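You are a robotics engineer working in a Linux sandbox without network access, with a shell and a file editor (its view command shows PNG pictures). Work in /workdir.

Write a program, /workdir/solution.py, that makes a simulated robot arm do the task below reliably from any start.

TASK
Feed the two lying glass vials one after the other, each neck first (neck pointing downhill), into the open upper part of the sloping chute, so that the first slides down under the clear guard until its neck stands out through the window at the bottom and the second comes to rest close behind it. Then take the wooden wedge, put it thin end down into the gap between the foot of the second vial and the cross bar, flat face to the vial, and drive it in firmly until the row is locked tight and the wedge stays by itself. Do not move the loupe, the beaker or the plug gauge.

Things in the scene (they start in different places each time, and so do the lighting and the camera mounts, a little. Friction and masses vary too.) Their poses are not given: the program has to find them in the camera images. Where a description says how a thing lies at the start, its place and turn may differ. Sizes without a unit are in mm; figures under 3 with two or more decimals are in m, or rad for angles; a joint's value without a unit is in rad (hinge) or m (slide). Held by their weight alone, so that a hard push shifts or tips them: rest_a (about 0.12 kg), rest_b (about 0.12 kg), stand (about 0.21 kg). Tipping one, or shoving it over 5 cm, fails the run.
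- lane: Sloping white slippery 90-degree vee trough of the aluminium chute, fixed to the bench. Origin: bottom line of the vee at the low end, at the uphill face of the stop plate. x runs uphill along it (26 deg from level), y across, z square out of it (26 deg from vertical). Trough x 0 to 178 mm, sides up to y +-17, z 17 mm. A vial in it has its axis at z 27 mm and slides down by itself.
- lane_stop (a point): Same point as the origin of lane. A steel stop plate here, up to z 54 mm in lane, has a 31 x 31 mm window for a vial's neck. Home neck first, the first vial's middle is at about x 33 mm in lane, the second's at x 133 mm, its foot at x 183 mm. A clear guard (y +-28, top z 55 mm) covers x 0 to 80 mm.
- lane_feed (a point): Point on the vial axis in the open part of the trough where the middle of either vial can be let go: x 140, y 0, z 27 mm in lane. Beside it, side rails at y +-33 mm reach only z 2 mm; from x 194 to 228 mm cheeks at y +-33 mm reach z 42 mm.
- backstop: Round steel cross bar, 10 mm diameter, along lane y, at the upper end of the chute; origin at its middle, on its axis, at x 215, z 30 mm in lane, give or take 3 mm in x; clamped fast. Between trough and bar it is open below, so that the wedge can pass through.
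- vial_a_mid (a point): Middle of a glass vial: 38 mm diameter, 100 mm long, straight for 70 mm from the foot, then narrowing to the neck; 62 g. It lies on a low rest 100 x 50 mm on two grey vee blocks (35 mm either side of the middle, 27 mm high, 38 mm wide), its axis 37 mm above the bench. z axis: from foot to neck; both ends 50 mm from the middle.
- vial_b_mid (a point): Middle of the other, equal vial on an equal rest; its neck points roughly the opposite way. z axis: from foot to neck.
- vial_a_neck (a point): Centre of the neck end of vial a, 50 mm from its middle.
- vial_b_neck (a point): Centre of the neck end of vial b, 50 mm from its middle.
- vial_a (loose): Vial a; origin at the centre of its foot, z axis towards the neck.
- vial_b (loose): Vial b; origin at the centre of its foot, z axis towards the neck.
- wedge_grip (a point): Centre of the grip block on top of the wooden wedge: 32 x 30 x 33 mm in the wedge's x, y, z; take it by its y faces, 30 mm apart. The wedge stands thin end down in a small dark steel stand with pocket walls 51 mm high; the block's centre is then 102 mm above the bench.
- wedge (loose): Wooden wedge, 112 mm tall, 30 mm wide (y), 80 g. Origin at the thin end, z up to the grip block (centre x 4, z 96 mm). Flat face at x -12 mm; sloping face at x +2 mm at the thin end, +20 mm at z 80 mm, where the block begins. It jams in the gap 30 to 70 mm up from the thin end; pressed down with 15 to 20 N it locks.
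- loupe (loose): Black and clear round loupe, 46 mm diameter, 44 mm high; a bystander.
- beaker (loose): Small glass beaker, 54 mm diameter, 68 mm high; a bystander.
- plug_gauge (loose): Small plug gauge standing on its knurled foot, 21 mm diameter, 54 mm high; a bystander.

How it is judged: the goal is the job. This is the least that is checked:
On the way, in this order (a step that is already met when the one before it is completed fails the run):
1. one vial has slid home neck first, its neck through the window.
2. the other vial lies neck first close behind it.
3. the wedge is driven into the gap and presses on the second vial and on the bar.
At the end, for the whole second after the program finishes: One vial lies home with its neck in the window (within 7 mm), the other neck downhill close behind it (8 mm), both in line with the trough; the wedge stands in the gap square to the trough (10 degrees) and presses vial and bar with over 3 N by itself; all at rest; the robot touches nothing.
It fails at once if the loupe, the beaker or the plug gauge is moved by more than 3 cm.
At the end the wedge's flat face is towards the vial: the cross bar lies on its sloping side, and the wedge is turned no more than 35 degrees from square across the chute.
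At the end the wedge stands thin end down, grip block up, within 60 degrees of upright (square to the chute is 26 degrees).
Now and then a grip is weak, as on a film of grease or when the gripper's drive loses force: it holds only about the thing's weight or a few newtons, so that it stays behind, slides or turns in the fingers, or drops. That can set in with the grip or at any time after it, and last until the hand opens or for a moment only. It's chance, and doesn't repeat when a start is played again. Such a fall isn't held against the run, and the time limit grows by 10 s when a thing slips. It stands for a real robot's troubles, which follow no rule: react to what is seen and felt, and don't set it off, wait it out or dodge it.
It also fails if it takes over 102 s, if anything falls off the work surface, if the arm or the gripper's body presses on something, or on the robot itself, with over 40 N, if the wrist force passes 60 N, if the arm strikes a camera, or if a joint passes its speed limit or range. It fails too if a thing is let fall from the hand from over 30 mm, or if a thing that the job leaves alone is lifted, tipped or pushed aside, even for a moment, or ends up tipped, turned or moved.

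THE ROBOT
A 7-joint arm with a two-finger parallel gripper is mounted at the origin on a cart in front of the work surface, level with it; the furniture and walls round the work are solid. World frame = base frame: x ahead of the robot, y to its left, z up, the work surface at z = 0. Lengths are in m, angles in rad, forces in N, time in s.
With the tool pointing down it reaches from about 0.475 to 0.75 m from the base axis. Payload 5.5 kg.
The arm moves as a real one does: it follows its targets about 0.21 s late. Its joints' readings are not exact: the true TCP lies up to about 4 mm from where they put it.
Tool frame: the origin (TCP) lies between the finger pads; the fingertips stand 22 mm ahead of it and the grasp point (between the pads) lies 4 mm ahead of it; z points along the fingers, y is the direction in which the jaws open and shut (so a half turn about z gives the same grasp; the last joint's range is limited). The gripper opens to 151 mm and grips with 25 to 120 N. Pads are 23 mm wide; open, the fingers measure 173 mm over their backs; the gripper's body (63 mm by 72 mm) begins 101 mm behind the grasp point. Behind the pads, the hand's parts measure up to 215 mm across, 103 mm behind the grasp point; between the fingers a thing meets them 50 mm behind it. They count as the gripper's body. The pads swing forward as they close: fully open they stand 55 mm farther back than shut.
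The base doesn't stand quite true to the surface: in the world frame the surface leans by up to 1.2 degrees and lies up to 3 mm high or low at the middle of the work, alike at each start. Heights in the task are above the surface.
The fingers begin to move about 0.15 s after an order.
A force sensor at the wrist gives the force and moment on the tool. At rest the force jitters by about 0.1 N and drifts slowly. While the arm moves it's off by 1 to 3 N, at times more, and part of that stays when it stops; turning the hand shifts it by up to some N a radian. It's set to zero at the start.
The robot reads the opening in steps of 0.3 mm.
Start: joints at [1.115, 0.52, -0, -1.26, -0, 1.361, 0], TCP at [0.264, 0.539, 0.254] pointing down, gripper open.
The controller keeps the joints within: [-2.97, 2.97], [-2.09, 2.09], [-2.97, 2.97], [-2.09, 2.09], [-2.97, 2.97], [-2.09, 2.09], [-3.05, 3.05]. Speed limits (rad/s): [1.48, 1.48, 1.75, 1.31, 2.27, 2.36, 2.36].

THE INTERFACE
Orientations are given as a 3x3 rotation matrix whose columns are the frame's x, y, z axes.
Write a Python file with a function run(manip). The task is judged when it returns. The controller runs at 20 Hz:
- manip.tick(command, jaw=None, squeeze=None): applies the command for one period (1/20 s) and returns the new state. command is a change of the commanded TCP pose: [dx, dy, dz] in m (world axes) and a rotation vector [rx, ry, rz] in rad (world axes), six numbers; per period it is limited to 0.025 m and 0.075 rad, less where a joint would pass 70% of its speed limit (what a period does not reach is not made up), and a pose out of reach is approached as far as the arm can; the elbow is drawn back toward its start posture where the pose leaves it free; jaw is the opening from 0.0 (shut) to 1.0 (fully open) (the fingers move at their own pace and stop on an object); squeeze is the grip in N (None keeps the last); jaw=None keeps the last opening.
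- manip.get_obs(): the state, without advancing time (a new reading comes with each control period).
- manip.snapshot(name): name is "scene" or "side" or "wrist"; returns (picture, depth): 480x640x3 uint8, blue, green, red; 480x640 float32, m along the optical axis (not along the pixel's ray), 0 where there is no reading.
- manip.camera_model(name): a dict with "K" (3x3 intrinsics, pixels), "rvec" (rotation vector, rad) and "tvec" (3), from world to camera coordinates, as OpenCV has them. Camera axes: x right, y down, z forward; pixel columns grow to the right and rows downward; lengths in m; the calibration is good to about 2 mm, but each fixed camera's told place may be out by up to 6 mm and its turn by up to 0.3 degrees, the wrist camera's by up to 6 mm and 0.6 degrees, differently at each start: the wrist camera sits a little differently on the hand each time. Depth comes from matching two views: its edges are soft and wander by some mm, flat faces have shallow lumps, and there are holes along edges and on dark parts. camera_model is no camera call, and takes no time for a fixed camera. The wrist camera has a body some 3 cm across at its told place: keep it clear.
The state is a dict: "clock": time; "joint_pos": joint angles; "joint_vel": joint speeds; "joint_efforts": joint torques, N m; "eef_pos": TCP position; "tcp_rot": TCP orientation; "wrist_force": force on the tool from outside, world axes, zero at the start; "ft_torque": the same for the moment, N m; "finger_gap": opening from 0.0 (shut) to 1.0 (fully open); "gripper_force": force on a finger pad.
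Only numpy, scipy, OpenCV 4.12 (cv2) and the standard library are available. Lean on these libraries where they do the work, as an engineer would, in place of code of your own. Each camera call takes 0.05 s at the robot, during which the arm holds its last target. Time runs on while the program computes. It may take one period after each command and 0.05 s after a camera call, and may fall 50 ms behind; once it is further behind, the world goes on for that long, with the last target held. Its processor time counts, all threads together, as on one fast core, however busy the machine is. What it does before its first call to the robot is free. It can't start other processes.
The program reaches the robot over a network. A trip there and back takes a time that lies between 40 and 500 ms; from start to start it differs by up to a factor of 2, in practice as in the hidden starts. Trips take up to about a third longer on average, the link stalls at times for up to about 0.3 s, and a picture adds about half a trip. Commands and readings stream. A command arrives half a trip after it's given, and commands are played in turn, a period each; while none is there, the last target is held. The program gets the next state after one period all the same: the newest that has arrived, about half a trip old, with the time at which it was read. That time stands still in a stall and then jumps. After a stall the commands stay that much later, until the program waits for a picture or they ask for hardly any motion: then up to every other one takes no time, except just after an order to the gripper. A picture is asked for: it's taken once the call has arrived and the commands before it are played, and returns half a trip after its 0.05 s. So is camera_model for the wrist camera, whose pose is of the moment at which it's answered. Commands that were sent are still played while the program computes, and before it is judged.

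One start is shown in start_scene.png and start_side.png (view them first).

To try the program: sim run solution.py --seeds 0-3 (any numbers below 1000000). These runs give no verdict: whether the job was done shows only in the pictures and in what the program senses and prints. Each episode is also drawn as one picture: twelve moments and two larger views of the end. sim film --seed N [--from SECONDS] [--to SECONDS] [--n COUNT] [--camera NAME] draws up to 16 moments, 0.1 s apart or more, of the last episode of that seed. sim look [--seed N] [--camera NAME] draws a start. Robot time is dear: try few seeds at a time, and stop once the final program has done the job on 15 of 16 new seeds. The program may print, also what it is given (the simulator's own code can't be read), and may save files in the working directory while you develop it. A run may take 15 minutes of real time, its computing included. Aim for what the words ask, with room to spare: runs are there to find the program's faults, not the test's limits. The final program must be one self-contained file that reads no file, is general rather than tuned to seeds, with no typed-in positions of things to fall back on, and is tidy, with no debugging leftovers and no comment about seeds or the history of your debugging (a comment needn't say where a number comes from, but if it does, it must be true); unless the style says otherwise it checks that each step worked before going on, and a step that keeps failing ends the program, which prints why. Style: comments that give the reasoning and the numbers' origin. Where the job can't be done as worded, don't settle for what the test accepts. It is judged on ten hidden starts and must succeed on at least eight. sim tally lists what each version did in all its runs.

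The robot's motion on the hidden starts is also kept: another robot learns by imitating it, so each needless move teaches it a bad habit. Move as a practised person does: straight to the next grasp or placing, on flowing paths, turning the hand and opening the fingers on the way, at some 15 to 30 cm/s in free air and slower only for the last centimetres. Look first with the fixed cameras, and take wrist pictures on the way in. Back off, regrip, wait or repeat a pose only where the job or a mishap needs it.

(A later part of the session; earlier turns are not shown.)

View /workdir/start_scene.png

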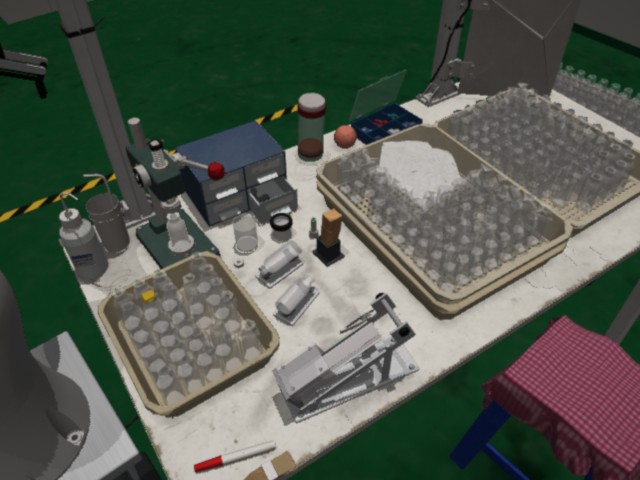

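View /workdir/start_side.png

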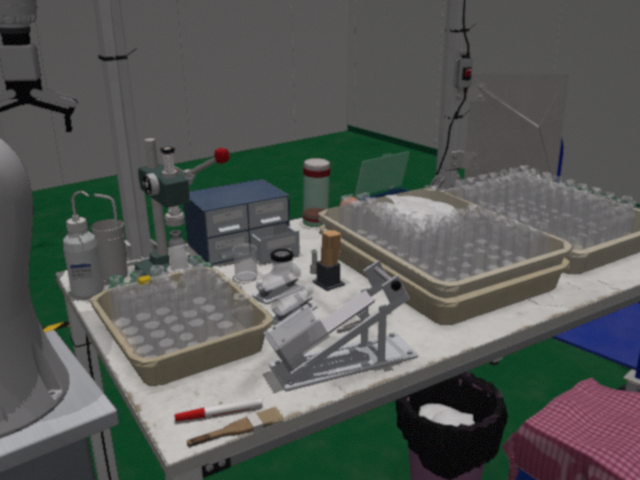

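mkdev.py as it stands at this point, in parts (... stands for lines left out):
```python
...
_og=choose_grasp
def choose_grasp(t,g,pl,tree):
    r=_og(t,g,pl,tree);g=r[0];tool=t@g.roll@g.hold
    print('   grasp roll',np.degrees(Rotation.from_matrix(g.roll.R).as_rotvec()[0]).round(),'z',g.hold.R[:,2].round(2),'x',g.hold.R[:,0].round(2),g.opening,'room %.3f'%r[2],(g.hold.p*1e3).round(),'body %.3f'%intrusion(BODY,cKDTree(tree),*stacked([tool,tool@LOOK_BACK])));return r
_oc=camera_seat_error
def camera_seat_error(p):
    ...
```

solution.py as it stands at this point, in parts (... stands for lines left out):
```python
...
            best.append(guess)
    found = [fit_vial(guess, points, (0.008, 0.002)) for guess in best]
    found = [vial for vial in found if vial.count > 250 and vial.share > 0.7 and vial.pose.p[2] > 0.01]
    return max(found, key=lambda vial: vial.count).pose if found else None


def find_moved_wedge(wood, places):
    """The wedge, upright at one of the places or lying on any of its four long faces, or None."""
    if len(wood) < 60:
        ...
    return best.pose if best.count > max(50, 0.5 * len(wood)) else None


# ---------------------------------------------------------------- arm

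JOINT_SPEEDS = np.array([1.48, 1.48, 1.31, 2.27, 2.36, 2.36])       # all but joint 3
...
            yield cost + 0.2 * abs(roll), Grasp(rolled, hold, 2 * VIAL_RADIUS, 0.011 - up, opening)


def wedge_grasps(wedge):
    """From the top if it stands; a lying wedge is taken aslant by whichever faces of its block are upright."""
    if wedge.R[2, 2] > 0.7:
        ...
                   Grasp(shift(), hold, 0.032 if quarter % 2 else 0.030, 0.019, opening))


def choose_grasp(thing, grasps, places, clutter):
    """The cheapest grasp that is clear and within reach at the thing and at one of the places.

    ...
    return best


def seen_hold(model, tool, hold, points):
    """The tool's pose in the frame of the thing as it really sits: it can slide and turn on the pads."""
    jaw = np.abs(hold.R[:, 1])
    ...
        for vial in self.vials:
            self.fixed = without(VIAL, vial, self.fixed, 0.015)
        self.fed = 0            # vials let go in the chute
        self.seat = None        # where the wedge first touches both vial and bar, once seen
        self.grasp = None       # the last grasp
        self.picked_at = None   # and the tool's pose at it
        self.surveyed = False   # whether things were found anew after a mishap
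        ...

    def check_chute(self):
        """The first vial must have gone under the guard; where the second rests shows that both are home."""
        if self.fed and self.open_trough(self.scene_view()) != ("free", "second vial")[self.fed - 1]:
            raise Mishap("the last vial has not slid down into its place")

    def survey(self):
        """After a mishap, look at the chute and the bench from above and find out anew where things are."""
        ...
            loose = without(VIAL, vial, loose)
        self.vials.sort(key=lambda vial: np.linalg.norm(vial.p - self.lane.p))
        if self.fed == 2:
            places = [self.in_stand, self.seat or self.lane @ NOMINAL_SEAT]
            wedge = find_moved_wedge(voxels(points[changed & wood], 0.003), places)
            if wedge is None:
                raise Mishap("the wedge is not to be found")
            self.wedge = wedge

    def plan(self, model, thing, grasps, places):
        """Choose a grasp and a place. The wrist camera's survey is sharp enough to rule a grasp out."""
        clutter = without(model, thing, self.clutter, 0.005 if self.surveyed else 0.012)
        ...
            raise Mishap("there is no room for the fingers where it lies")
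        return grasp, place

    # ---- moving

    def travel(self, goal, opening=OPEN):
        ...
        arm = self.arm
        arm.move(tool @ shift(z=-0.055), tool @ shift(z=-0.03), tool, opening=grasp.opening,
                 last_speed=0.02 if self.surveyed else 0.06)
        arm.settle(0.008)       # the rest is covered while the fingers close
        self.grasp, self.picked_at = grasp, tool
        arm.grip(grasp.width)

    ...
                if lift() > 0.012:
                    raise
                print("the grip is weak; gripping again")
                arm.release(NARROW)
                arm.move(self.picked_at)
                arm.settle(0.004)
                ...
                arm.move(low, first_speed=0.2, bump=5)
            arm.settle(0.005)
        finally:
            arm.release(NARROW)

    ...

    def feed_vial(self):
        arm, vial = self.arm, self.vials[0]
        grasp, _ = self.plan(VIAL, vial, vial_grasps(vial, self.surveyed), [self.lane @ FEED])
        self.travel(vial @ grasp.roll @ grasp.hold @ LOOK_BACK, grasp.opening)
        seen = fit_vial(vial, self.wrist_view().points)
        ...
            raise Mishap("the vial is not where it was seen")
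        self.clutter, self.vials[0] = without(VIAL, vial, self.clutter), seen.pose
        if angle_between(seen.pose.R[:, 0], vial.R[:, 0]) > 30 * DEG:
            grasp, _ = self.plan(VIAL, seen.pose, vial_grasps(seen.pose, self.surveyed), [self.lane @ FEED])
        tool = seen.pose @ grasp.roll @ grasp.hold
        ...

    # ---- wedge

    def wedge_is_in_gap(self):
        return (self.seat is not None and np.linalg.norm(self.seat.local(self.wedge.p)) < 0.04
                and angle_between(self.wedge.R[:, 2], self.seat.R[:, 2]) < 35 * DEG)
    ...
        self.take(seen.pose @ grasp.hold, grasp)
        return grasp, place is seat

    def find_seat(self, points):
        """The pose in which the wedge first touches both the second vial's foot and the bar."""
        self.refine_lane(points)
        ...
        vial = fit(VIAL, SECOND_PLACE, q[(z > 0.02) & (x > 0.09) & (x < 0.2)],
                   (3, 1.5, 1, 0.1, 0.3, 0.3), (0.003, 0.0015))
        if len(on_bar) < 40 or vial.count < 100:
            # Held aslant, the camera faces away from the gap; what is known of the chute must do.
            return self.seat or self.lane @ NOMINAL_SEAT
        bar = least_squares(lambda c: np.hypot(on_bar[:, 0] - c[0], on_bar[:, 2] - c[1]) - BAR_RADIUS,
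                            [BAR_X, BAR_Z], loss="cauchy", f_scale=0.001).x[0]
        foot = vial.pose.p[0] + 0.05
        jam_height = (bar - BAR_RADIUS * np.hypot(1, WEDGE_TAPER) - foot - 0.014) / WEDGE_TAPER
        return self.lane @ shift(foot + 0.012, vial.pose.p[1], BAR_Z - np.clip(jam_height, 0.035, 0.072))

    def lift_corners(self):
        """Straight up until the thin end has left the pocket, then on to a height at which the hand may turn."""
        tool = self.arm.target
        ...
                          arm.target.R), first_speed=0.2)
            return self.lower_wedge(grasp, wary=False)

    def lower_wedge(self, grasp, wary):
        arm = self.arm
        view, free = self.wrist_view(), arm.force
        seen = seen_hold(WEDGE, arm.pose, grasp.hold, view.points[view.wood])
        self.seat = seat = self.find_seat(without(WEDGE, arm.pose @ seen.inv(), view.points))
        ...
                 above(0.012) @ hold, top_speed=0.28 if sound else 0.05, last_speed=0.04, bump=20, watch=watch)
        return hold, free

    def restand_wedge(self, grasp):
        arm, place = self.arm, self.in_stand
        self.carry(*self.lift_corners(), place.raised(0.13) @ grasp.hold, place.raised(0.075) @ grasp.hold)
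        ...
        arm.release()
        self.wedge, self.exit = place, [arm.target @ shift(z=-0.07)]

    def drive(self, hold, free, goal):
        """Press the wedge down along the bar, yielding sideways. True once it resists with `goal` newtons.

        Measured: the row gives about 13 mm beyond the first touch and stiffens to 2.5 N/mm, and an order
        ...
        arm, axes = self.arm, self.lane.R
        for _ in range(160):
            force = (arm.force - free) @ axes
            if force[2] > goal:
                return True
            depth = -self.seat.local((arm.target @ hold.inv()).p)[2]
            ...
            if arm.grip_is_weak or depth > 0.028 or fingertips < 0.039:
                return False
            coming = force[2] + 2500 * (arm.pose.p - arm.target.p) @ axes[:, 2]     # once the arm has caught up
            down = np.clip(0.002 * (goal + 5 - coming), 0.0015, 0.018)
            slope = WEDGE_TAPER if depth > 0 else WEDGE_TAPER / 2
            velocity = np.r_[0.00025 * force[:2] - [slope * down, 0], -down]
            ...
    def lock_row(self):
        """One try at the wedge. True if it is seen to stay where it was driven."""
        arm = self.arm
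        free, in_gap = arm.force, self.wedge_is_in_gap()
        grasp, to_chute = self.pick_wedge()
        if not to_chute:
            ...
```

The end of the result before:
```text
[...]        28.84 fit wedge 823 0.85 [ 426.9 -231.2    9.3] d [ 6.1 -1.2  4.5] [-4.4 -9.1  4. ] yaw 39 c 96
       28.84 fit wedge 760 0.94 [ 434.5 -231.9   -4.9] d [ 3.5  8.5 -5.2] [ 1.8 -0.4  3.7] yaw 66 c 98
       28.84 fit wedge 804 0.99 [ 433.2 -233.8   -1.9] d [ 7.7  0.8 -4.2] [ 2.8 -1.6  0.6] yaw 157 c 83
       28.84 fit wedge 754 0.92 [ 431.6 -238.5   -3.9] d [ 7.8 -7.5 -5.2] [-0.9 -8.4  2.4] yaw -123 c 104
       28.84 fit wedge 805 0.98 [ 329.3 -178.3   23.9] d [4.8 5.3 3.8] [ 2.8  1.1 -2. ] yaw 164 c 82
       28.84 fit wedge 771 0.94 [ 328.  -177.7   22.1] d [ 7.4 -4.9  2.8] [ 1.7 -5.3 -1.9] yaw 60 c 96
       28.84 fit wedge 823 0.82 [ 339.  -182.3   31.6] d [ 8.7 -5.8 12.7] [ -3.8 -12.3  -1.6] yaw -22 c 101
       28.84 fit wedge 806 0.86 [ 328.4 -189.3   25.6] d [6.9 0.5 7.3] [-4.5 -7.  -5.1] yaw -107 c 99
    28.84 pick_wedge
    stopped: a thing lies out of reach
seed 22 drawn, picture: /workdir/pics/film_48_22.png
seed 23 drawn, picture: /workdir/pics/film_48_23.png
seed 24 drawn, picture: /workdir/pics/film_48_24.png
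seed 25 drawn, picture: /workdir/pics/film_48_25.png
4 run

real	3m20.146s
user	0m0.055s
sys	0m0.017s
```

```bash
cd /workdir; python3 - <<'E'
s=open('solution.py').read()
def rep(a,b):
    global s
    assert s.count(a)==1,(s.count(a),a)
    s=s.replace(a,b)
def cut(a,b,new=''):
    global s
    i=s.index(a);j=s.index(b,i);s=s[:i]+new+s[j:]
cut("def find_moved_wedge","# ---------------------------------------------------------------- arm",'''def find_upright_wedge(wood, places):
    """The wedge if it stands at one of the places, or None."""
    best = max((fit(WEDGE, place, wood, (10, 8, 20, 6, 15, 6), (0.008, 0.002)) for place in places),
               key=lambda wedge: wedge.count)
    return best.pose if best.count > 100 and best.share > 0.7 else None


''')
rep('''    return max(found, key=lambda vial: vial.count).pose if found else None
''','''    if not found:
        return None
    # A fit the wrong way round settles about 20 mm from the true one, so that is tried as well.
    vial = max(found, key=lambda vial: vial.count)
    return max(vial, fit_vial(vial.pose @ shift(x=0.02), points, (0.008, 0.002)), key=lambda vial: vial.count).pose
''')
cut("def wedge_grasps","def choose_grasp",'''def wedge_grasps():
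    return [(0, TOP_GRASP), (10, TOP_GRASP._replace(hold=TOP_HOLD @ turn("z", np.pi)))]


''')
cut("def choose_grasp","def seen_hold",'''def choose_grasp(thing, grasps, place, clutter):
    """The cheapest grasp that is clear at the thing and within reach there and at the place, and its room."""
    grasps = sorted(grasps, key=lambda entry: entry[0])
    tools = [thing @ grasp.roll @ grasp.hold for _, grasp in grasps]
    reachable = (within_reach(*stacked(tools)) & within_reach(*stacked([tool @ LOOK_BACK for tool in tools]))
                 & within_reach(*stacked([place @ grasp.hold for _, grasp in grasps])))
    if not reachable.any():
        raise Failure("a thing lies out of reach")
    tree = cKDTree(clutter)
    close = clutter[tree.query_ball_point(tools[0].p, 0.13)]
    best_cost, best = np.inf, None
    for i in np.flatnonzero(reachable):
        (cost, grasp), tool = grasps[i], tools[i]
        if cost >= best_cost:
            break
        room = finger_room(close, tool, grasp)
        cost += 8000 * max(0, 0.005 - room) + 1000 * intrusion(BODY, tree, *stacked([tool, tool @ LOOK_BACK]))
        if cost < best_cost:
            best_cost, best = cost, (grasp, room)
    return best


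''')
cut("    def plan(self","    # ---- moving",'''    def plan(self, model, thing, grasps, place):
        """Choose a grasp. Only the wrist camera's survey is sharp enough to rule them all out."""
        clutter = without(model, thing, self.clutter, 0.005 if self.surveyed else 0.012)
        grasp, room = choose_grasp(thing, grasps, place, clutter)
        if self.surveyed and room < -0.001:
            raise Mishap("there is no room for the fingers where it lies")
        return grasp

''')
s=s.replace("grasp, _ = self.plan(","grasp = self.plan(").replace("[self.lane @ FEED])","self.lane @ FEED)")
rep('''            places = [self.in_stand, self.seat or self.lane @ NOMINAL_SEAT]
            wedge = find_moved_wedge(voxels(points[changed & wood], 0.003), places)
            if wedge is None:
                raise Mishap("the wedge is not to be found")
            self.wedge = wedge
''','''            self.wedge = find_upright_wedge(voxels(points[changed & wood], 0.003), [self.in_stand, self.seat])
            if self.wedge is None:
                raise Failure("the wedge has fallen over, and the hand cannot take it upright from there")
''')
rep("        self.seat = None        # where the wedge first touches both vial and bar, once seen\n","        self.seat = self.lane @ NOMINAL_SEAT        # where the wedge first touches both vial and bar\n")
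rep('''self.fed - 1]:
            raise''','''self.fed - 1]:
            self.fed -= 1
            raise''')
cut("    def wedge_is_in_gap","    def find_seat",'''    def pick_wedge(self, in_gap):
        wedge = self.wedge
        if in_gap:
            grasp, look = self.grasp or TOP_GRASP, wedge @ TOP_HOLD @ LOOK_BACK
            if np.linalg.norm(look.p - self.arm.target.p) > 0.04:
                self.travel(Pose(look.p, (wedge @ grasp.hold).R), NARROW)
            view = self.wrist_view()
            seen = fit(WEDGE, wedge, view.points[view.wood], (8, 8, 8, 4, 4, 4))
        else:
            # On the way from the chute, 9 cm short of the wedge, the camera sees its top and its side.
            back = turn("z", heading(self.lane.world(FEED.p) - wedge.p)).world([0.09, 0, 0.075])
            self.travel(shift(*back) @ wedge @ TOP_HOLD)
            seen = fit_stood_wedge(wedge, self.wrist_view(), self.wrist_K)
            self.check_chute()
            self.clutter, self.in_stand = without(WEDGE, wedge, self.clutter, 0.02), seen.pose
            grasp = self.plan(WEDGE, seen.pose, wedge_grasps(), self.seat)
        if seen.count < 400 or seen.share < 0.8:
            raise Mishap("the wedge is not where it was seen")
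        self.wedge = seen.pose
        self.take(seen.pose @ grasp.hold, grasp)

''')
rep('''            grasp, look = self.grasp or TOP_GRASP, wedge @ TOP_HOLD @ LOOK_BACK
            if np.linalg.norm(look.p - self.arm.target.p) > 0.04:
                self.travel(Pose(look.p, (wedge @ grasp.hold).R), NARROW)
''','''            grasp, look = TOP_GRASP, wedge @ TOP_HOLD @ LOOK_BACK
            if np.linalg.norm(look.p - self.arm.target.p) > 0.04:
                self.travel(look, NARROW)
''')
rep('''            # Held aslant, the camera faces away from the gap; what is known of the chute must do.
            return self.seat or self.lane @ NOMINAL_SEAT
''','''            return self.lane @ NOMINAL_SEAT     # the gap is hidden, but it leaves the thin end 6 mm each way
''')
cut("    def lift_corners","    def lower_wedge",'''    def bring_wedge(self):
        """Carry the wedge to the chute and lower it until it nearly touches. Returns its hold and the free force."""
        arm, tool, hold = self.arm, self.arm.target, self.grasp.hold
        look = self.beside_chute(0.18, 0.045, 0.065) @ hold
        # Straight up until the thin end has left the pocket.
        self.carry(tool.raised(0.03), tool.raised(0.075), tool.raised(0.13),
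                   self.beside_chute(0.18, 0.11, 0.065) @ hold, look)
        try:
            return self.lower_wedge(wary=not arm.grip_is_weak)
        except WeakGrip:
            print("the grip is weak; looking again how the wedge hangs")
            arm.move(arm.target @ shift(z=arm.target.local(look.p)[2]), first_speed=0.2)
            return self.lower_wedge(wary=False)

''')
rep('''    def lower_wedge(self, grasp, wary):
        arm = self.arm
''','''    def lower_wedge(self, wary):
        arm, grasp = self.arm, self.grasp
''')
cut("    def restand_wedge","    def drive")
rep("def drive(self, hold, free, goal):","def drive(self, hold, free):")
rep("True once it resists with `goal` newtons.","True once it resists with DRIVE_FORCE.")
rep("force[2] > goal:","force[2] > DRIVE_FORCE:");rep("(goal + 5 - coming)","(DRIVE_FORCE + 5 - coming)")
cut("        free, in_gap = arm.force","        arm.release(NARROW)",'''        in_gap = np.linalg.norm(self.wedge.p - self.seat.p) < np.linalg.norm(self.wedge.p - self.in_stand.p)
        free = arm.force
        self.pick_wedge(in_gap)
        hold, free = (TOP_HOLD, free) if in_gap else self.bring_wedge()
        driven = self.drive(hold, free)
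''')
rep("        arm.settle(0.008)       # the rest is covered while the fingers close\n","        arm.settle(0.008 if grasp.opening == OPEN else 0.003)       # the rest is covered while the fingers close\n")
open('solution.py','w').write(s)
s=open('mkdev.py').read()
s=s.replace("'room %.3f'%r[2]","'room %.3f'%r[1]")
open('mkdev.py','w').write(s)
E
cat solution.py
```

```text
"""Feed two vials neck first into the sloping chute and lock the row with the wedge.

The scene camera finds the things roughly. One wrist picture on the way in to each grasp and each
placing refines them by fitting their shapes to the depth points; before a placing the same picture
shows how the thing sits in the fingers. The wedge is driven in under force control.
Lengths are in m, angles in rad, forces in N. Sizes are the task's unless marked "measured".
"""
from collections import deque, namedtuple
from itertools import product

import cv2
import numpy as np
from scipy.interpolate import BSpline
from scipy.ndimage import convolve1d
from scipy.optimize import least_squares
from scipy.spatial.transform import Rotation

DT = 0.05
DEG = np.pi / 180
STROKE = 0.151
OPEN = 0.068                # 15 mm of room on each side of a vial
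NARROW = 0.044              # the fingers still fit between the cheeks, or beside a fallen thing
SQUEEZE = 45
SLOPE = 26 * DEG
LANE_HEIGHT = 0.029         # lane origin above the bench (measured)
VIAL_RADIUS = 0.019
AXIS_Z = 0.027              # vial axis in the lane
FOOT_X = 0.183              # foot of the second vial in the lane
BAR_X, BAR_Z, BAR_RADIUS = 0.215, 0.030, 0.005
WEDGE_TAPER = 18 / 80
DRIVE_FORCE = 19            # the arm's lag adds about 2 N, so the wedge gets a little over 20 N


class Mishap(Exception):
    """A step did not work, but a fresh look and another try may mend it."""


class WeakGrip(Mishap):
    """The pads have lost their force."""


class Failure(Exception):
    """The job cannot go on."""


# ---------------------------------------------------------------- geometry

class Pose(namedtuple("Pose", "p R")):
    def __matmul__(self, other):
        return Pose(self.p + self.R @ other.p, self.R @ other.R)

    def inv(self):
        return Pose(-self.p @ self.R, self.R.T)

    def local(self, points):
        return (points - self.p) @ self.R

    def world(self, points):
        return np.asarray(points) @ self.R.T + self.p

    def raised(self, height):
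        return Pose(self.p + [0, 0, height], self.R)


def shift(x=0.0, y=0.0, z=0.0):
    return Pose(np.array([x, y, z], float), np.eye(3))


def turn(axis, angle):
    return Pose(np.zeros(3), Rotation.from_euler(axis, angle).as_matrix())


def heading(vector):
    return np.arctan2(vector[1], vector[0])


def angle_between(a, b):
    return np.arccos(np.clip(a @ b, -1, 1))


DOWN = turn("x", np.pi)     # tool pointing down a frame's z, camera on its +x side


# ---------------------------------------------------------------- shapes, as distance functions

def box(points, low, high):
    excess = np.maximum(low - points, points - high)
    return np.linalg.norm(np.maximum(excess, 0), axis=1) + np.minimum(excess.max(axis=1), 0)


def outline_distance(corners):
    """Signed distance to a plane outline (corners in mm), as a function of two coordinates."""
    start = np.array(corners) / 1000
    edge = np.roll(start, -1, axis=0) - start

    def distance(u, v):
        du, dv = u[:, None] - start[:, 0], v[:, None] - start[:, 1]
        t = np.clip((du * edge[:, 0] + dv * edge[:, 1]) / (edge ** 2).sum(axis=1), 0, 1)
        nearest = np.sqrt(((du - t * edge[:, 0]) ** 2 + (dv - t * edge[:, 1]) ** 2).min(axis=1))
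        crossed = ((dv < 0) != (dv < edge[:, 1])) & ((du * edge[:, 1] - dv * edge[:, 0]) * edge[:, 1] < 0)
        return np.where(crossed.sum(axis=1) % 2, -nearest, nearest)
    return distance


# Shoulder and lip are measured. The outline is closed far beyond the axis, where no point can lie.
VIAL_OUTLINE = outline_distance([(50, -30), (50, 19), (-20, 19), (-26, 17), (-35, 10.5), (-40, 10.5),
                                 (-44, 12.3), (-50, 12), (-50, -30)])
WEDGE_OUTLINE = outline_distance([(-12, 0), (2, 0), (20, 80), (20, 112), (-12, 112)])


def vial_shape(q):
    """Origin at the middle, x from neck to foot: a fed vial has the lane's axes."""
    return VIAL_OUTLINE(q[:, 0], np.hypot(q[:, 1], q[:, 2]))


def wedge_shape(q):
    """The task's wedge frame: a driven wedge has the lane's axes."""
    a, b = WEDGE_OUTLINE(q[:, 0], q[:, 2]), np.abs(q[:, 1]) - 0.015
    return np.hypot(np.maximum(a, 0), np.maximum(b, 0)) + np.minimum(np.maximum(a, b), 0)


def lane_shape(q):
    """Trough, guard, rails, cheeks and bar; plate thicknesses are measured."""
    x, y, z = q[:, 0], np.abs(q[:, 1]), q[:, 2]
    q = np.column_stack([x, y, z])
    up_side = np.clip((y + z) / 2, 0, 0.017)
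    trough = np.sqrt((x - np.clip(x, 0, 0.178)) ** 2 + (y - up_side) ** 2 + (z - up_side) ** 2)
    # The bar is drawn out over its +-3 mm of play so that it does not pull the fit along x.
    bar = np.sqrt(np.maximum(np.abs(x - BAR_X) - 0.003, 0) ** 2 + np.maximum(y - 0.033, 0) ** 2
                  + (z - BAR_Z) ** 2) - BAR_RADIUS
    return np.min([trough, bar,
                   box(q, (-0.003, -0.027, 0.052), (0.080, 0.027, 0.055)),
                   box(q, (-0.003, 0.025, 0.012), (0.080, 0.027, 0.055)),
                   box(q, (0, 0.0315, -0.010), (0.228, 0.0345, 0.002)),
                   box(q, (0.194, 0.0315, -0.010), (0.228, 0.0345, 0.042))], axis=0)


Model = namedtuple("Model", "shape low high")
VIAL = Model(vial_shape, (-0.050, -0.019, -0.019), (0.050, 0.019, 0.019))
WEDGE = Model(wedge_shape, (-0.012, -0.015, 0), (0.020, 0.015, 0.112))
LANE = Model(lane_shape, (-0.003, -0.035, -0.004), (0.228, 0.035, 0.055))
Fit = namedtuple("Fit", "pose count share cost")


def near(model, pose, points, margin):
    q = pose.local(points)
    return ((q > np.subtract(model.low, margin)) & (q < np.add(model.high, margin))).all(axis=1)


def thin(points, count):
    return points[np.linspace(0, len(points) - 1, count).astype(int)] if len(points) > count else points


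def fit(model, guess, points, slack, scales=(0.006, 0.0015), outline=None):
    """Fit a shape to depth points, coarse to fine.

    slack is how far the guess may be out: mm along and degrees about its axes. outline, if given, adds
    further distances for a pose. Returns the pose, the number of points on the shape, their share of
    the points in its bounding box, and the misfit that remains.
    """
    slack = np.array(slack) * ([0.001] * 3 + [DEG] * 3)
    points = points[near(model, guess, points, 0.03)]
    centre = np.add(model.low, model.high) / 2

    def moved(x):
        R = Rotation.from_rotvec(x[3:] * slack[3:]).as_matrix()
        return guess @ Pose(x[:3] * slack[:3] + centre - R @ centre, R)

    def residuals(x, sample, scale):
        pose = moved(x)
        d = np.r_[model.shape(pose.local(sample)), outline(pose) if outline else []] / scale
        return np.r_[d / np.sqrt(1 + d * d), x]         # saturates, so that clutter does not pull

    x = np.zeros(6)
    for scale in scales:
        sample = thin(points[near(model, moved(x), points, 2 * scale)], 500)
        if len(sample) < 20:
            return Fit(guess, 0, 0.0, np.inf)
        result = least_squares(residuals, x, args=(sample, scale), max_nfev=10, ftol=2e-3)
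        x = result.x
    pose = moved(x)
    inside = points[near(model, pose, points, 0.003)]
    count = int((np.abs(model.shape(pose.local(inside))) < 1.5 * scales[-1]).sum())
    return Fit(pose, count, count / max(len(inside), 1), result.cost)


# ---------------------------------------------------------------- pictures

def depth_points(depth, K):
    """Camera-frame points, without those that smear across depth edges."""
    kernel = np.ones((3, 3), np.uint8)
    span = cv2.dilate(depth, kernel) - cv2.erode(np.where(depth > 0, depth, np.float32(9)), kernel)
    # Three pixels on a face seen at 77 degrees span nine pixel widths in depth.
    v, u = np.nonzero((depth > 0) & (depth < 1.6) & (span < 9 * depth / K[0, 0]))
    z = depth[v, u]
    return np.column_stack([(u - K[0, 2]) / K[0, 0] * z, (v - K[1, 2]) / K[1, 1] * z, z]), (v, u)


def camera_pose(model):
    R = Rotation.from_rotvec(np.ravel(model["rvec"])).as_matrix()
    return Pose(np.ravel(model["tvec"]), R).inv()


# World points, which of them are wood-coloured, the same for every pixel, and the camera's pose.
View = namedtuple("View", "points wood wood_mask camera")


def wooden(picture):
    """Orange pixels. The lamp's tint is taken out first, by the bench, which is most of what is bright."""
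    sample = picture[::8, ::8].reshape(-1, 3)
    white = np.median(sample[sample.min(axis=1) >= np.percentile(sample.min(axis=1), 65)], axis=0)
    balanced = cv2.transform(cv2.GaussianBlur(picture, (3, 3), 0.7), np.diag(white.min() / white))
    hue, saturation, value = cv2.split(cv2.cvtColor(balanced, cv2.COLOR_BGR2HSV))
    return (hue > 4) & (hue < 24) & (saturation > 52) & (value > 25)


def in_reach(points):
    radius = np.hypot(points[:, 0], points[:, 1])
    return (radius > 0.25) & (radius < 0.82) & (points[:, 0] > 0.1)


def bench_plane(points):
    """Coefficients of z = a x + b y + c."""
    flat = thin(points[in_reach(points) & (np.abs(points[:, 2]) < 0.02)], 1500)
    rows = np.column_stack([flat[:, :2], np.ones(len(flat))])
    return least_squares(lambda c: rows @ c - flat[:, 2], [0, 0, np.median(flat[:, 2])],
                         jac=lambda c: rows, loss="cauchy", f_scale=0.002).x


def levelled(points, plane):
    return points - np.outer(points[:, :2] @ plane[:2] + plane[2], [0, 0, 1])


def camera_seat_error(points):
    """How far the wrist camera's points are shifted in the tool frame, from the fingers at OPEN.

    The two outer finger links are flat strips in a vee. Measured: their faces lie at x = 20 mm, and
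    their middles at y = +-48.3 mm at z = -75 mm, spreading by 0.46 mm per mm.
    """
    x, y, z = points.T
    links = points[(z > -0.095) & (z < -0.060) & (x > 0.012) & (x < 0.030) & (np.abs(y) < 0.08)]
    if len(links) < 300:
        raise Failure("the wrist camera does not see the fingers")
    face = np.percentile(links[:, 0], 60)
    links = links[np.abs(links[:, 0] - face) < 0.0015]
    middles = []
    for side in (-1, 1):
        strip = links[side * links[:, 1] > 0.025]
        middles.append(np.percentile(side * strip[:, 1] - 0.46 * (strip[:, 2] + 0.075), [3, 97]).mean())
    return np.array([np.median(links[:, 0]) - 0.020, (middles[1] - middles[0]) / 2,
                     (0.0483 - np.mean(middles)) / 0.46])


# ---------------------------------------------------------------- rough search on a height map

class HeightMap:
    CELL = 0.003
    CORNER = np.array([-0.2, -1.1])     # leaves room for any template round a point in reach

    def __init__(self, points):
        points = points[in_reach(points) & (points[:, 2] > -0.01) & (points[:, 2] < 0.18)]
        self.height = np.full((440, 740), -1.0)
        np.maximum.at(self.height, tuple(self.cells(points[:, :2]).T), points[:, 2])

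    def cells(self, xy):
        return np.round((xy - self.CORNER) / self.CELL).astype(int)

    def search(self, template, count):
        """Best separate placings of a template, as level poses on the bench with their scores.

        A template is (top, clear): points on the thing's top, the first of which anchors the search,
        and points round it that nothing may reach up to. Unseen cells count neither way.
        """
        top, clear = template
        anchors = np.argwhere(np.abs(self.height - top[0, 2]) < 0.005)
        anchors = anchors[anchors.sum(axis=1) % 2 == 0]
        if not len(anchors):
            return []
        marks = np.vstack([top, clear])
        on_top = np.arange(len(marks)) < len(top)
        low = np.where(on_top, marks[:, 2] - 0.007, -0.5)
        high = np.where(on_top, marks[:, 2] + 0.007, marks[:, 2])
        yaws = np.arange(-180, 180, 6) * DEG
        stride = [self.height.shape[1], 1]
        scores = []
        for yaw in yaws:
            offsets = np.round(turn("z", yaw).world(marks - top[0])[:, :2] / self.CELL).astype(int)
            seen = self.height.take((anchors @ stride)[:, None] + offsets @ stride)
            scores.append((2 * ((seen > low) & (seen < high)).sum(axis=1) - (seen > -0.5).sum(axis=1)))
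        scores = np.array(scores) / len(marks)
        best, places, found = scores.max(axis=0), anchors * self.CELL + self.CORNER, []
        while len(found) < count and best.max() > 0:
            i = best.argmax()
            pose = shift(*places[i]) @ turn("z", yaws[scores[:, i].argmax()]) @ shift(*-top[0, :2])
            found.append((pose, best[i]))
            best[np.linalg.norm(places - places[i], axis=1) < 0.04] = 0
        return found


def grid(xs, ys, zs):
    """All combinations of the given millimetres, as points."""
    return np.array(list(product(xs, ys, zs)), float) / 1000


VIAL_ON_REST = 0.035        # height of the middle, which dips 2 mm towards the neck's block (measured)
VIAL_TEMPLATE = (np.vstack([grid([0, -20, -10, 10, 20, 30, 40], [0], [54]),
                            grid(range(-20, 41, 10), [-10, 10], [51]), grid([-42], [0], [46])]),
                 np.vstack([grid(range(-40, 41, 20), [-31, 31], [30]), grid([-62, 62], [-10, 0, 10], [30])]))
LANE_ON_BENCH = shift(z=LANE_HEIGHT) @ turn("y", -SLOPE)
LANE_TEMPLATE = (LANE_ON_BENCH.world(np.vstack([grid([40, 8, 24, 56, 72], [0, -20, 20], [55]),
                                                grid(range(100, 171, 14), [-10, 10], [11]),
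                                                grid([215], range(-24, 25, 12), [34])])),
                 LANE_ON_BENCH.world(grid([20, 60, 100, 140], [-48, 48], [0])))
BLOCK_TEMPLATE = (grid([0, -11, 11], [0, -10, 10], [117]),
                  np.vstack([grid([-28, 28], [-14, 0, 14], [80]), grid([-14, 0, 14], [-27, 27], [80])]))
UNDER_BLOCK = shift(-0.004, 0, 0.006)       # the wedge's frame from the spot on the bench below its block
# Corners of the part that shows; its edges are bevelled, so they are drawn in by 1 mm.
WEDGE_ABOVE_POCKET = np.vstack([grid([x], [-14, 14], [z])
                                for x, z in ((-11, 42), (10.5, 42), (19, 80), (19, 111), (-11, 111))])
ROUGH = (0.008, 0.003)      # fitting scales for the fixed camera, whose depth scatters by 1.5 mm (measured)


def find_lane(heights, points):
    for pose, _ in heights.search(LANE_TEMPLATE, 1):
        found = fit(LANE, pose @ LANE_ON_BENCH, points, (8, 8, 4, 0.3, 0.3, 5), ROUGH)
        if found.count > 400 and found.share > 0.6:
            return found.pose
    raise Failure("the chute is not to be seen")


def fit_vial(guess, points, scales=(0.006, 0.0015)):
    """Try the neck at either end; points below the axis belong to the rest or the bench."""
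    points = points[near(VIAL, guess, points, 0.03)]
    points = points[guess.local(points)[:, 2] > -0.006]
    return max((fit(VIAL, guess @ turn("z", flip), points, (15, 10, 8, 0.1, 5, 10), scales)
                for flip in (0, np.pi)), key=lambda found: found.count)


def find_rested_vials(heights, points):
    found = [fit_vial(pose.raised(VIAL_ON_REST), points, ROUGH) for pose, _ in heights.search(VIAL_TEMPLATE, 4)]
< truncated lines 342-841 >
...     fresh = wrist.points[in_reach(wrist.points) & (levelled(wrist.points, plane)[:, 2] > 0.004)]
        bench = grid(range(300, 800, 6), range(-450, 300, 6), [0])
        self.clutter = np.vstack([fixed, voxels(fresh, 0.004, least=2), levelled(bench, -plane)])

        points, wood = np.vstack([wrist.points, to_world.world(scene.points)]), np.r_[wrist.wood, scene.wood]
        keep = in_reach(points) & (points[:, 2] > 0.01) & (points[:, 2] < 0.225)
        points, wood = points[keep], wood[keep]
        changed = cKDTree(fixed).query(points, distance_upper_bound=0.006)[0] > 0.006
        loose = without(VIAL, self.lane @ SECOND_PLACE @ shift(x=-0.1), voxels(points[changed & ~wood], 0.003))
        self.vials = []
        while len(self.vials) < 2 - self.fed:
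            vial = find_fallen_vial(loose)
            if vial is None:
                raise Mishap("a vial is not to be found")
            self.vials.append(vial)
            loose = without(VIAL, vial, loose)
        self.vials.sort(key=lambda vial: np.linalg.norm(vial.p - self.lane.p))
        if self.fed == 2:
            self.wedge = find_upright_wedge(voxels(points[changed & wood], 0.003), [self.in_stand, self.seat])
            if self.wedge is None:
                raise Failure("the wedge has fallen over, and the hand cannot take it upright from there")

    def plan(self, model, thing, grasps, place):
        """Choose a grasp. Only the wrist camera's survey is sharp enough to rule them all out."""
        clutter = without(model, thing, self.clutter, 0.005 if self.surveyed else 0.012)
        grasp, room = choose_grasp(thing, grasps, place, clutter)
        if self.surveyed and room < -0.001:
            raise Mishap("there is no room for the fingers where it lies")
        return grasp

    # ---- moving

    def travel(self, goal, opening=OPEN):
        """Bring the empty hand to a pose from which it looks."""
        start, tree = self.arm.target, cKDTree(self.clutter)
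        if self.exit is None:
            corners = best_route(start, swings(start, goal), goal, tree, 0.03)
            opening = OPEN      # the first wrist picture measures the fingers at this opening
        else:
            routes = [self.exit] + [self.exit + [at_least(z, (self.exit or [start])[-1]), at_least(z, goal)]
                                    for z in (0.18, 0.22, 0.27)]
            corners = best_route(start, routes, goal, tree, 0.0)
        self.exit = []
        self.arm.move(*corners, goal, opening=opening)

    def take(self, tool, grasp):
        arm = self.arm
        arm.move(tool @ shift(z=-0.055), tool @ shift(z=-0.03), tool, opening=grasp.opening,
                 last_speed=0.02 if self.surveyed else 0.06)
        arm.settle(0.008 if grasp.opening == OPEN else 0.003)       # the rest is covered while the fingers close
        self.grasp, self.picked_at = grasp, tool
        arm.grip(grasp.width)

    def carry(self, *poses):
        """Lift the thing and bring it to the last pose. A grip that fades at the outset is renewed.

        Farther on, going back is no safer than going on, and the next picture shows any slip.
        """
        arm = self.arm

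        def lift():
            return np.linalg.norm(arm.target.p - self.picked_at.p)

        def watch():
            if arm.grip_is_weak and lift() < 0.04:      # the wedge is still in its pocket
                raise WeakGrip("the grip is weak")

        for _ in range(3):
            try:
                return arm.move(*poses, first_speed=0.06, watch=watch)
            except WeakGrip:
                if lift() > 0.012:
                    raise
                print("the grip is weak; gripping again")
                arm.release(NARROW)
                arm.move(self.picked_at)
                arm.settle(0.004)
                arm.grip(self.grasp.width)
        raise Mishap("the grip stays weak")

    def beside_chute(self, x, distance, z):
        """A place in the lane's frame, on the side from which the hand comes."""
        return self.lane @ shift(x, distance * np.sign(self.lane.local(self.arm.target.p)[1]), z)

    def put_back(self):
        """Let the held thing go where it was taken from, just so high that it clears however it has slid."""
        arm, tool = self.arm, self.picked_at
        low = tool.raised(self.grasp.slide)
        try:
            if np.linalg.norm(arm.target.p - tool.p) > 0.06:
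                arm.move(at_least(0.22, arm.target), tool.raised(0.15), tool.raised(0.07))
                arm.move(low, top_speed=0.02, bump=5)
            elif arm.target.p[2] > low.p[2]:
                arm.move(low, first_speed=0.2, bump=5)
            arm.settle(0.005)
        finally:
            arm.release(NARROW)

    def mind_grip(self):
        if self.arm.grip_is_weak:
            raise WeakGrip("the grip is weak")

    # ---- vials

    def feed_vial(self):
        arm, vial = self.arm, self.vials[0]
        grasp = self.plan(VIAL, vial, vial_grasps(vial, self.surveyed), self.lane @ FEED)
        self.travel(vial @ grasp.roll @ grasp.hold @ LOOK_BACK, grasp.opening)
        seen = fit_vial(vial, self.wrist_view().points)
        self.check_chute()
        if seen.count < 1000 or seen.share < 0.85:
            raise Mishap("the vial is not where it was seen")
        self.clutter, self.vials[0] = without(VIAL, vial, self.clutter), seen.pose
        if angle_between(seen.pose.R[:, 0], vial.R[:, 0]) > 30 * DEG:
            grasp = self.plan(VIAL, seen.pose, vial_grasps(seen.pose, self.surveyed), self.lane @ FEED)
        tool = seen.pose @ grasp.roll @ grasp.hold
        self.take(tool, grasp)

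        # Seen from a little to the side, the trough is not hidden by the vial.
        self.carry(tool @ shift(z=-0.04), tool @ shift(z=-max(0.13, 0.17 - tool.p[2])),
                   self.beside_chute(0.130, 0.09, 0.09) @ grasp.hold, self.beside_chute(0.135, 0.04, 0.09) @ grasp.hold)
        points = self.wrist_view().points
        hold = seen_hold(VIAL, arm.pose, grasp.hold, points)
        self.refine_lane(without(VIAL, arm.pose @ hold.inv(), points))
        hold, goal = squared(hold, grasp.hold, 10 * DEG), self.lane @ FEED
        over = goal @ shift(z=0.055) @ hold
        try:
            arm.move(over, goal @ shift(z=0.025) @ hold, goal @ hold, last_speed=0.04, bump=20, watch=self.mind_grip)
        except WeakGrip:        # it may be sinking between the pads: stop short by as much as it can sink
            print("the grip is weak; letting the vial go early")
            aside = abs(goal.local((arm.target @ hold.inv()).p)[1]) > 0.004
            arm.move(*[over] * aside, goal @ shift(z=grasp.slide - 0.002) @ hold, first_speed=0.2, bump=20)
        arm.settle(0.004)
        arm.release()
        self.fed += 1
        del self.vials[0]
        self.exit = [goal @ shift(z=0.03) @ hold, goal @ shift(-0.005, 0, 0.075) @ hold]

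    # ---- wedge

    def pick_wedge(self, in_gap):
        wedge = self.wedge
        if in_gap:
            grasp, look = TOP_GRASP, wedge @ TOP_HOLD @ LOOK_BACK
            if np.linalg.norm(look.p - self.arm.target.p) > 0.04:
                self.travel(look, NARROW)
            view = self.wrist_view()
            seen = fit(WEDGE, wedge, view.points[view.wood], (8, 8, 8, 4, 4, 4))
        else:
            # On the way from the chute, 9 cm short of the wedge, the camera sees its top and its side.
            back = turn("z", heading(self.lane.world(FEED.p) - wedge.p)).world([0.09, 0, 0.075])
            self.travel(shift(*back) @ wedge @ TOP_HOLD)
            seen = fit_stood_wedge(wedge, self.wrist_view(), self.wrist_K)
            self.check_chute()
            self.clutter, self.in_stand = without(WEDGE, wedge, self.clutter, 0.02), seen.pose
            grasp = self.plan(WEDGE, seen.pose, wedge_grasps(), self.seat)
        if seen.count < 400 or seen.share < 0.8:
            raise Mishap("the wedge is not where it was seen")
        self.wedge = seen.pose
        self.take(seen.pose @ grasp.hold, grasp)

    def find_seat(self, points):
        """The pose in which the wedge first touches both the second vial's foot and the bar."""
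        self.refine_lane(points)
        q = self.lane.local(points)
        x, y, z = q.T
        on_bar = q[(np.abs(x - BAR_X) < 0.011) & (np.abs(y) < 0.026) & (np.abs(z - 0.033) < 0.006)]
        vial = fit(VIAL, SECOND_PLACE, q[(z > 0.02) & (x > 0.09) & (x < 0.2)],
                   (3, 1.5, 1, 0.1, 0.3, 0.3), (0.003, 0.0015))
        if len(on_bar) < 40 or vial.count < 100:
            return self.lane @ NOMINAL_SEAT     # the gap is hidden, but it leaves the thin end 6 mm each way
        bar = least_squares(lambda c: np.hypot(on_bar[:, 0] - c[0], on_bar[:, 2] - c[1]) - BAR_RADIUS,
                            [BAR_X, BAR_Z], loss="cauchy", f_scale=0.001).x[0]
        foot = vial.pose.p[0] + 0.05
        jam_height = (bar - BAR_RADIUS * np.hypot(1, WEDGE_TAPER) - foot - 0.014) / WEDGE_TAPER
        return self.lane @ shift(foot + 0.012, vial.pose.p[1], BAR_Z - np.clip(jam_height, 0.035, 0.072))

    def bring_wedge(self):
        """Carry the wedge to the chute and lower it until it nearly touches. Returns its hold and the free force."""
        arm, tool, hold = self.arm, self.arm.target, self.grasp.hold
        look = self.beside_chute(0.18, 0.045, 0.065) @ hold
        # Straight up until the thin end has left the pocket.
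        self.carry(tool.raised(0.03), tool.raised(0.075), tool.raised(0.13),
                   self.beside_chute(0.18, 0.11, 0.065) @ hold, look)
        try:
            return self.lower_wedge(wary=not arm.grip_is_weak)
        except WeakGrip:
            print("the grip is weak; looking again how the wedge hangs")
            arm.move(arm.target @ shift(z=arm.target.local(look.p)[2]), first_speed=0.2)
            return self.lower_wedge(wary=False)

    def lower_wedge(self, wary):
        arm, grasp = self.arm, self.grasp
        view, free = self.wrist_view(), arm.force
        seen = seen_hold(WEDGE, arm.pose, grasp.hold, view.points[view.wood])
        self.seat = seat = self.find_seat(without(WEDGE, arm.pose @ seen.inv(), view.points))
        hold = squared(seen, grasp.hold, 4 * DEG)
        # A wedge that has turned on the pads is aimed by its thin end; the gap then squares it.
        tip = np.array([-0.005, 0, 0])
        aim = shift(*tip - (hold @ seen.inv()).world(tip))
        mouth = 0.046 - self.lane.local(seat.p)[2]      # the seat's depth below the vial's top

        def above(height):      # in the middle of the room that the taper leaves at that height
            return seat @ shift(min(height * WEDGE_TAPER / 2, 0.0065) - 0.001, 0, height)

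        def watch():            # with its thin end in the gap it can no longer swing away
            if wary and seat.local((arm.pose @ hold.inv()).p)[2] > mouth - 0.008:
                self.mind_grip()

        sound = wary and np.linalg.norm(aim.p) < 0.004
        arm.move(above(mouth + 0.018) @ aim @ hold, above(mouth) @ aim @ hold, above(mouth - 0.025) @ aim @ hold,
                 above(0.012) @ hold, top_speed=0.28 if sound else 0.05, last_speed=0.04, bump=20, watch=watch)
        return hold, free

    def drive(self, hold, free):
        """Press the wedge down along the bar, yielding sideways. True once it resists with DRIVE_FORCE.

        Measured: the row gives about 13 mm beyond the first touch and stiffens to 2.5 N/mm, and an order
        shows in the force 0.45 s later. The gains are small enough for that delay.
        """
        arm, axes = self.arm, self.lane.R
        for _ in range(160):
            force = (arm.force - free) @ axes
            if force[2] > DRIVE_FORCE:
                return True
            depth = -self.seat.local((arm.target @ hold.inv()).p)[2]
            fingertips = self.lane.local(arm.target.world([0, 0, 0.02]))[2]
            if arm.grip_is_weak or depth > 0.028 or fingertips < 0.039:
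                return False
            coming = force[2] + 2500 * (arm.pose.p - arm.target.p) @ axes[:, 2]     # once the arm has caught up
            down = np.clip(0.002 * (DRIVE_FORCE + 5 - coming), 0.0015, 0.018)
            slope = WEDGE_TAPER if depth > 0 else WEDGE_TAPER / 2
            velocity = np.r_[0.00025 * force[:2] - [slope * down, 0], -down]
            arm.step(Pose(arm.target.p + axes @ velocity * DT, arm.target.R))
        return False

    def lock_row(self):
        """One try at the wedge. True if it is seen to stay where it was driven."""
        arm = self.arm
        in_gap = np.linalg.norm(self.wedge.p - self.seat.p) < np.linalg.norm(self.wedge.p - self.in_stand.p)
        free = arm.force
        self.pick_wedge(in_gap)
        hold, free = (TOP_HOLD, free) if in_gap else self.bring_wedge()
        driven = self.drive(hold, free)
        arm.release(NARROW)
        left = arm.pose @ hold.inv()
        arm.move(arm.target @ shift(z=-0.04), arm.target @ shift(z=-0.065))
        view = self.wrist_view()
        seen = fit(WEDGE, left, view.points[view.wood], (8, 4, 12, 3, 10, 3), (0.008, 0.0015))
        if seen.count < 400 or seen.share < 0.8:
            raise Mishap("the wedge is not where it was left")
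        self.wedge = seen.pose
        stayed = left.local(seen.pose.world(TOP_HOLD.p))[2] - TOP_HOLD.p[2] < 0.004
        square = Rotation.from_matrix(self.lane.R.T @ seen.pose.R).magnitude() < 7 * DEG
        if driven and stayed and square:
            return True
        print("the wedge is not yet tight and square")
        return False

    # ---- the whole

    def recover(self):
        """Empty the hand and find the things again."""
        arm = self.arm
        if arm.grip_gap:
            self.put_back()
        elif arm.gap < NARROW - 0.002:
            arm.release(NARROW)
        lifted = np.inf if self.picked_at is None else np.linalg.norm(arm.pose.p - self.picked_at.p)
        self.picked_at = None
        # By the place of the grasp, the thing has most likely stayed behind; the next look will tell.
        if lifted < 0.06:
            self.exit = [arm.target @ shift(z=-0.04)] if lifted < 0.03 else []
        else:
            self.exit = [arm.target @ shift(z=-0.04)] if arm.target.p[2] < 0.22 else []
            self.survey()

    def do(self):
        setbacks, upset = 0, False
        while setbacks <= 7:
            try:
                if upset:
                    self.recover()
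                    upset = False
                while self.fed < 2:
                    self.feed_vial()
                if self.lock_row():
                    print("done: the row is locked")
                    return
            except Mishap as mishap:
                print(f"{self.arm.state['clock']:.1f} s: {mishap}")
                upset = True
            setbacks += 1
        raise Failure("too many tries have failed")


def run(manip):
    try:
        Job(manip).do()
    except Failure as reason:
        print("stopped:", reason)
```

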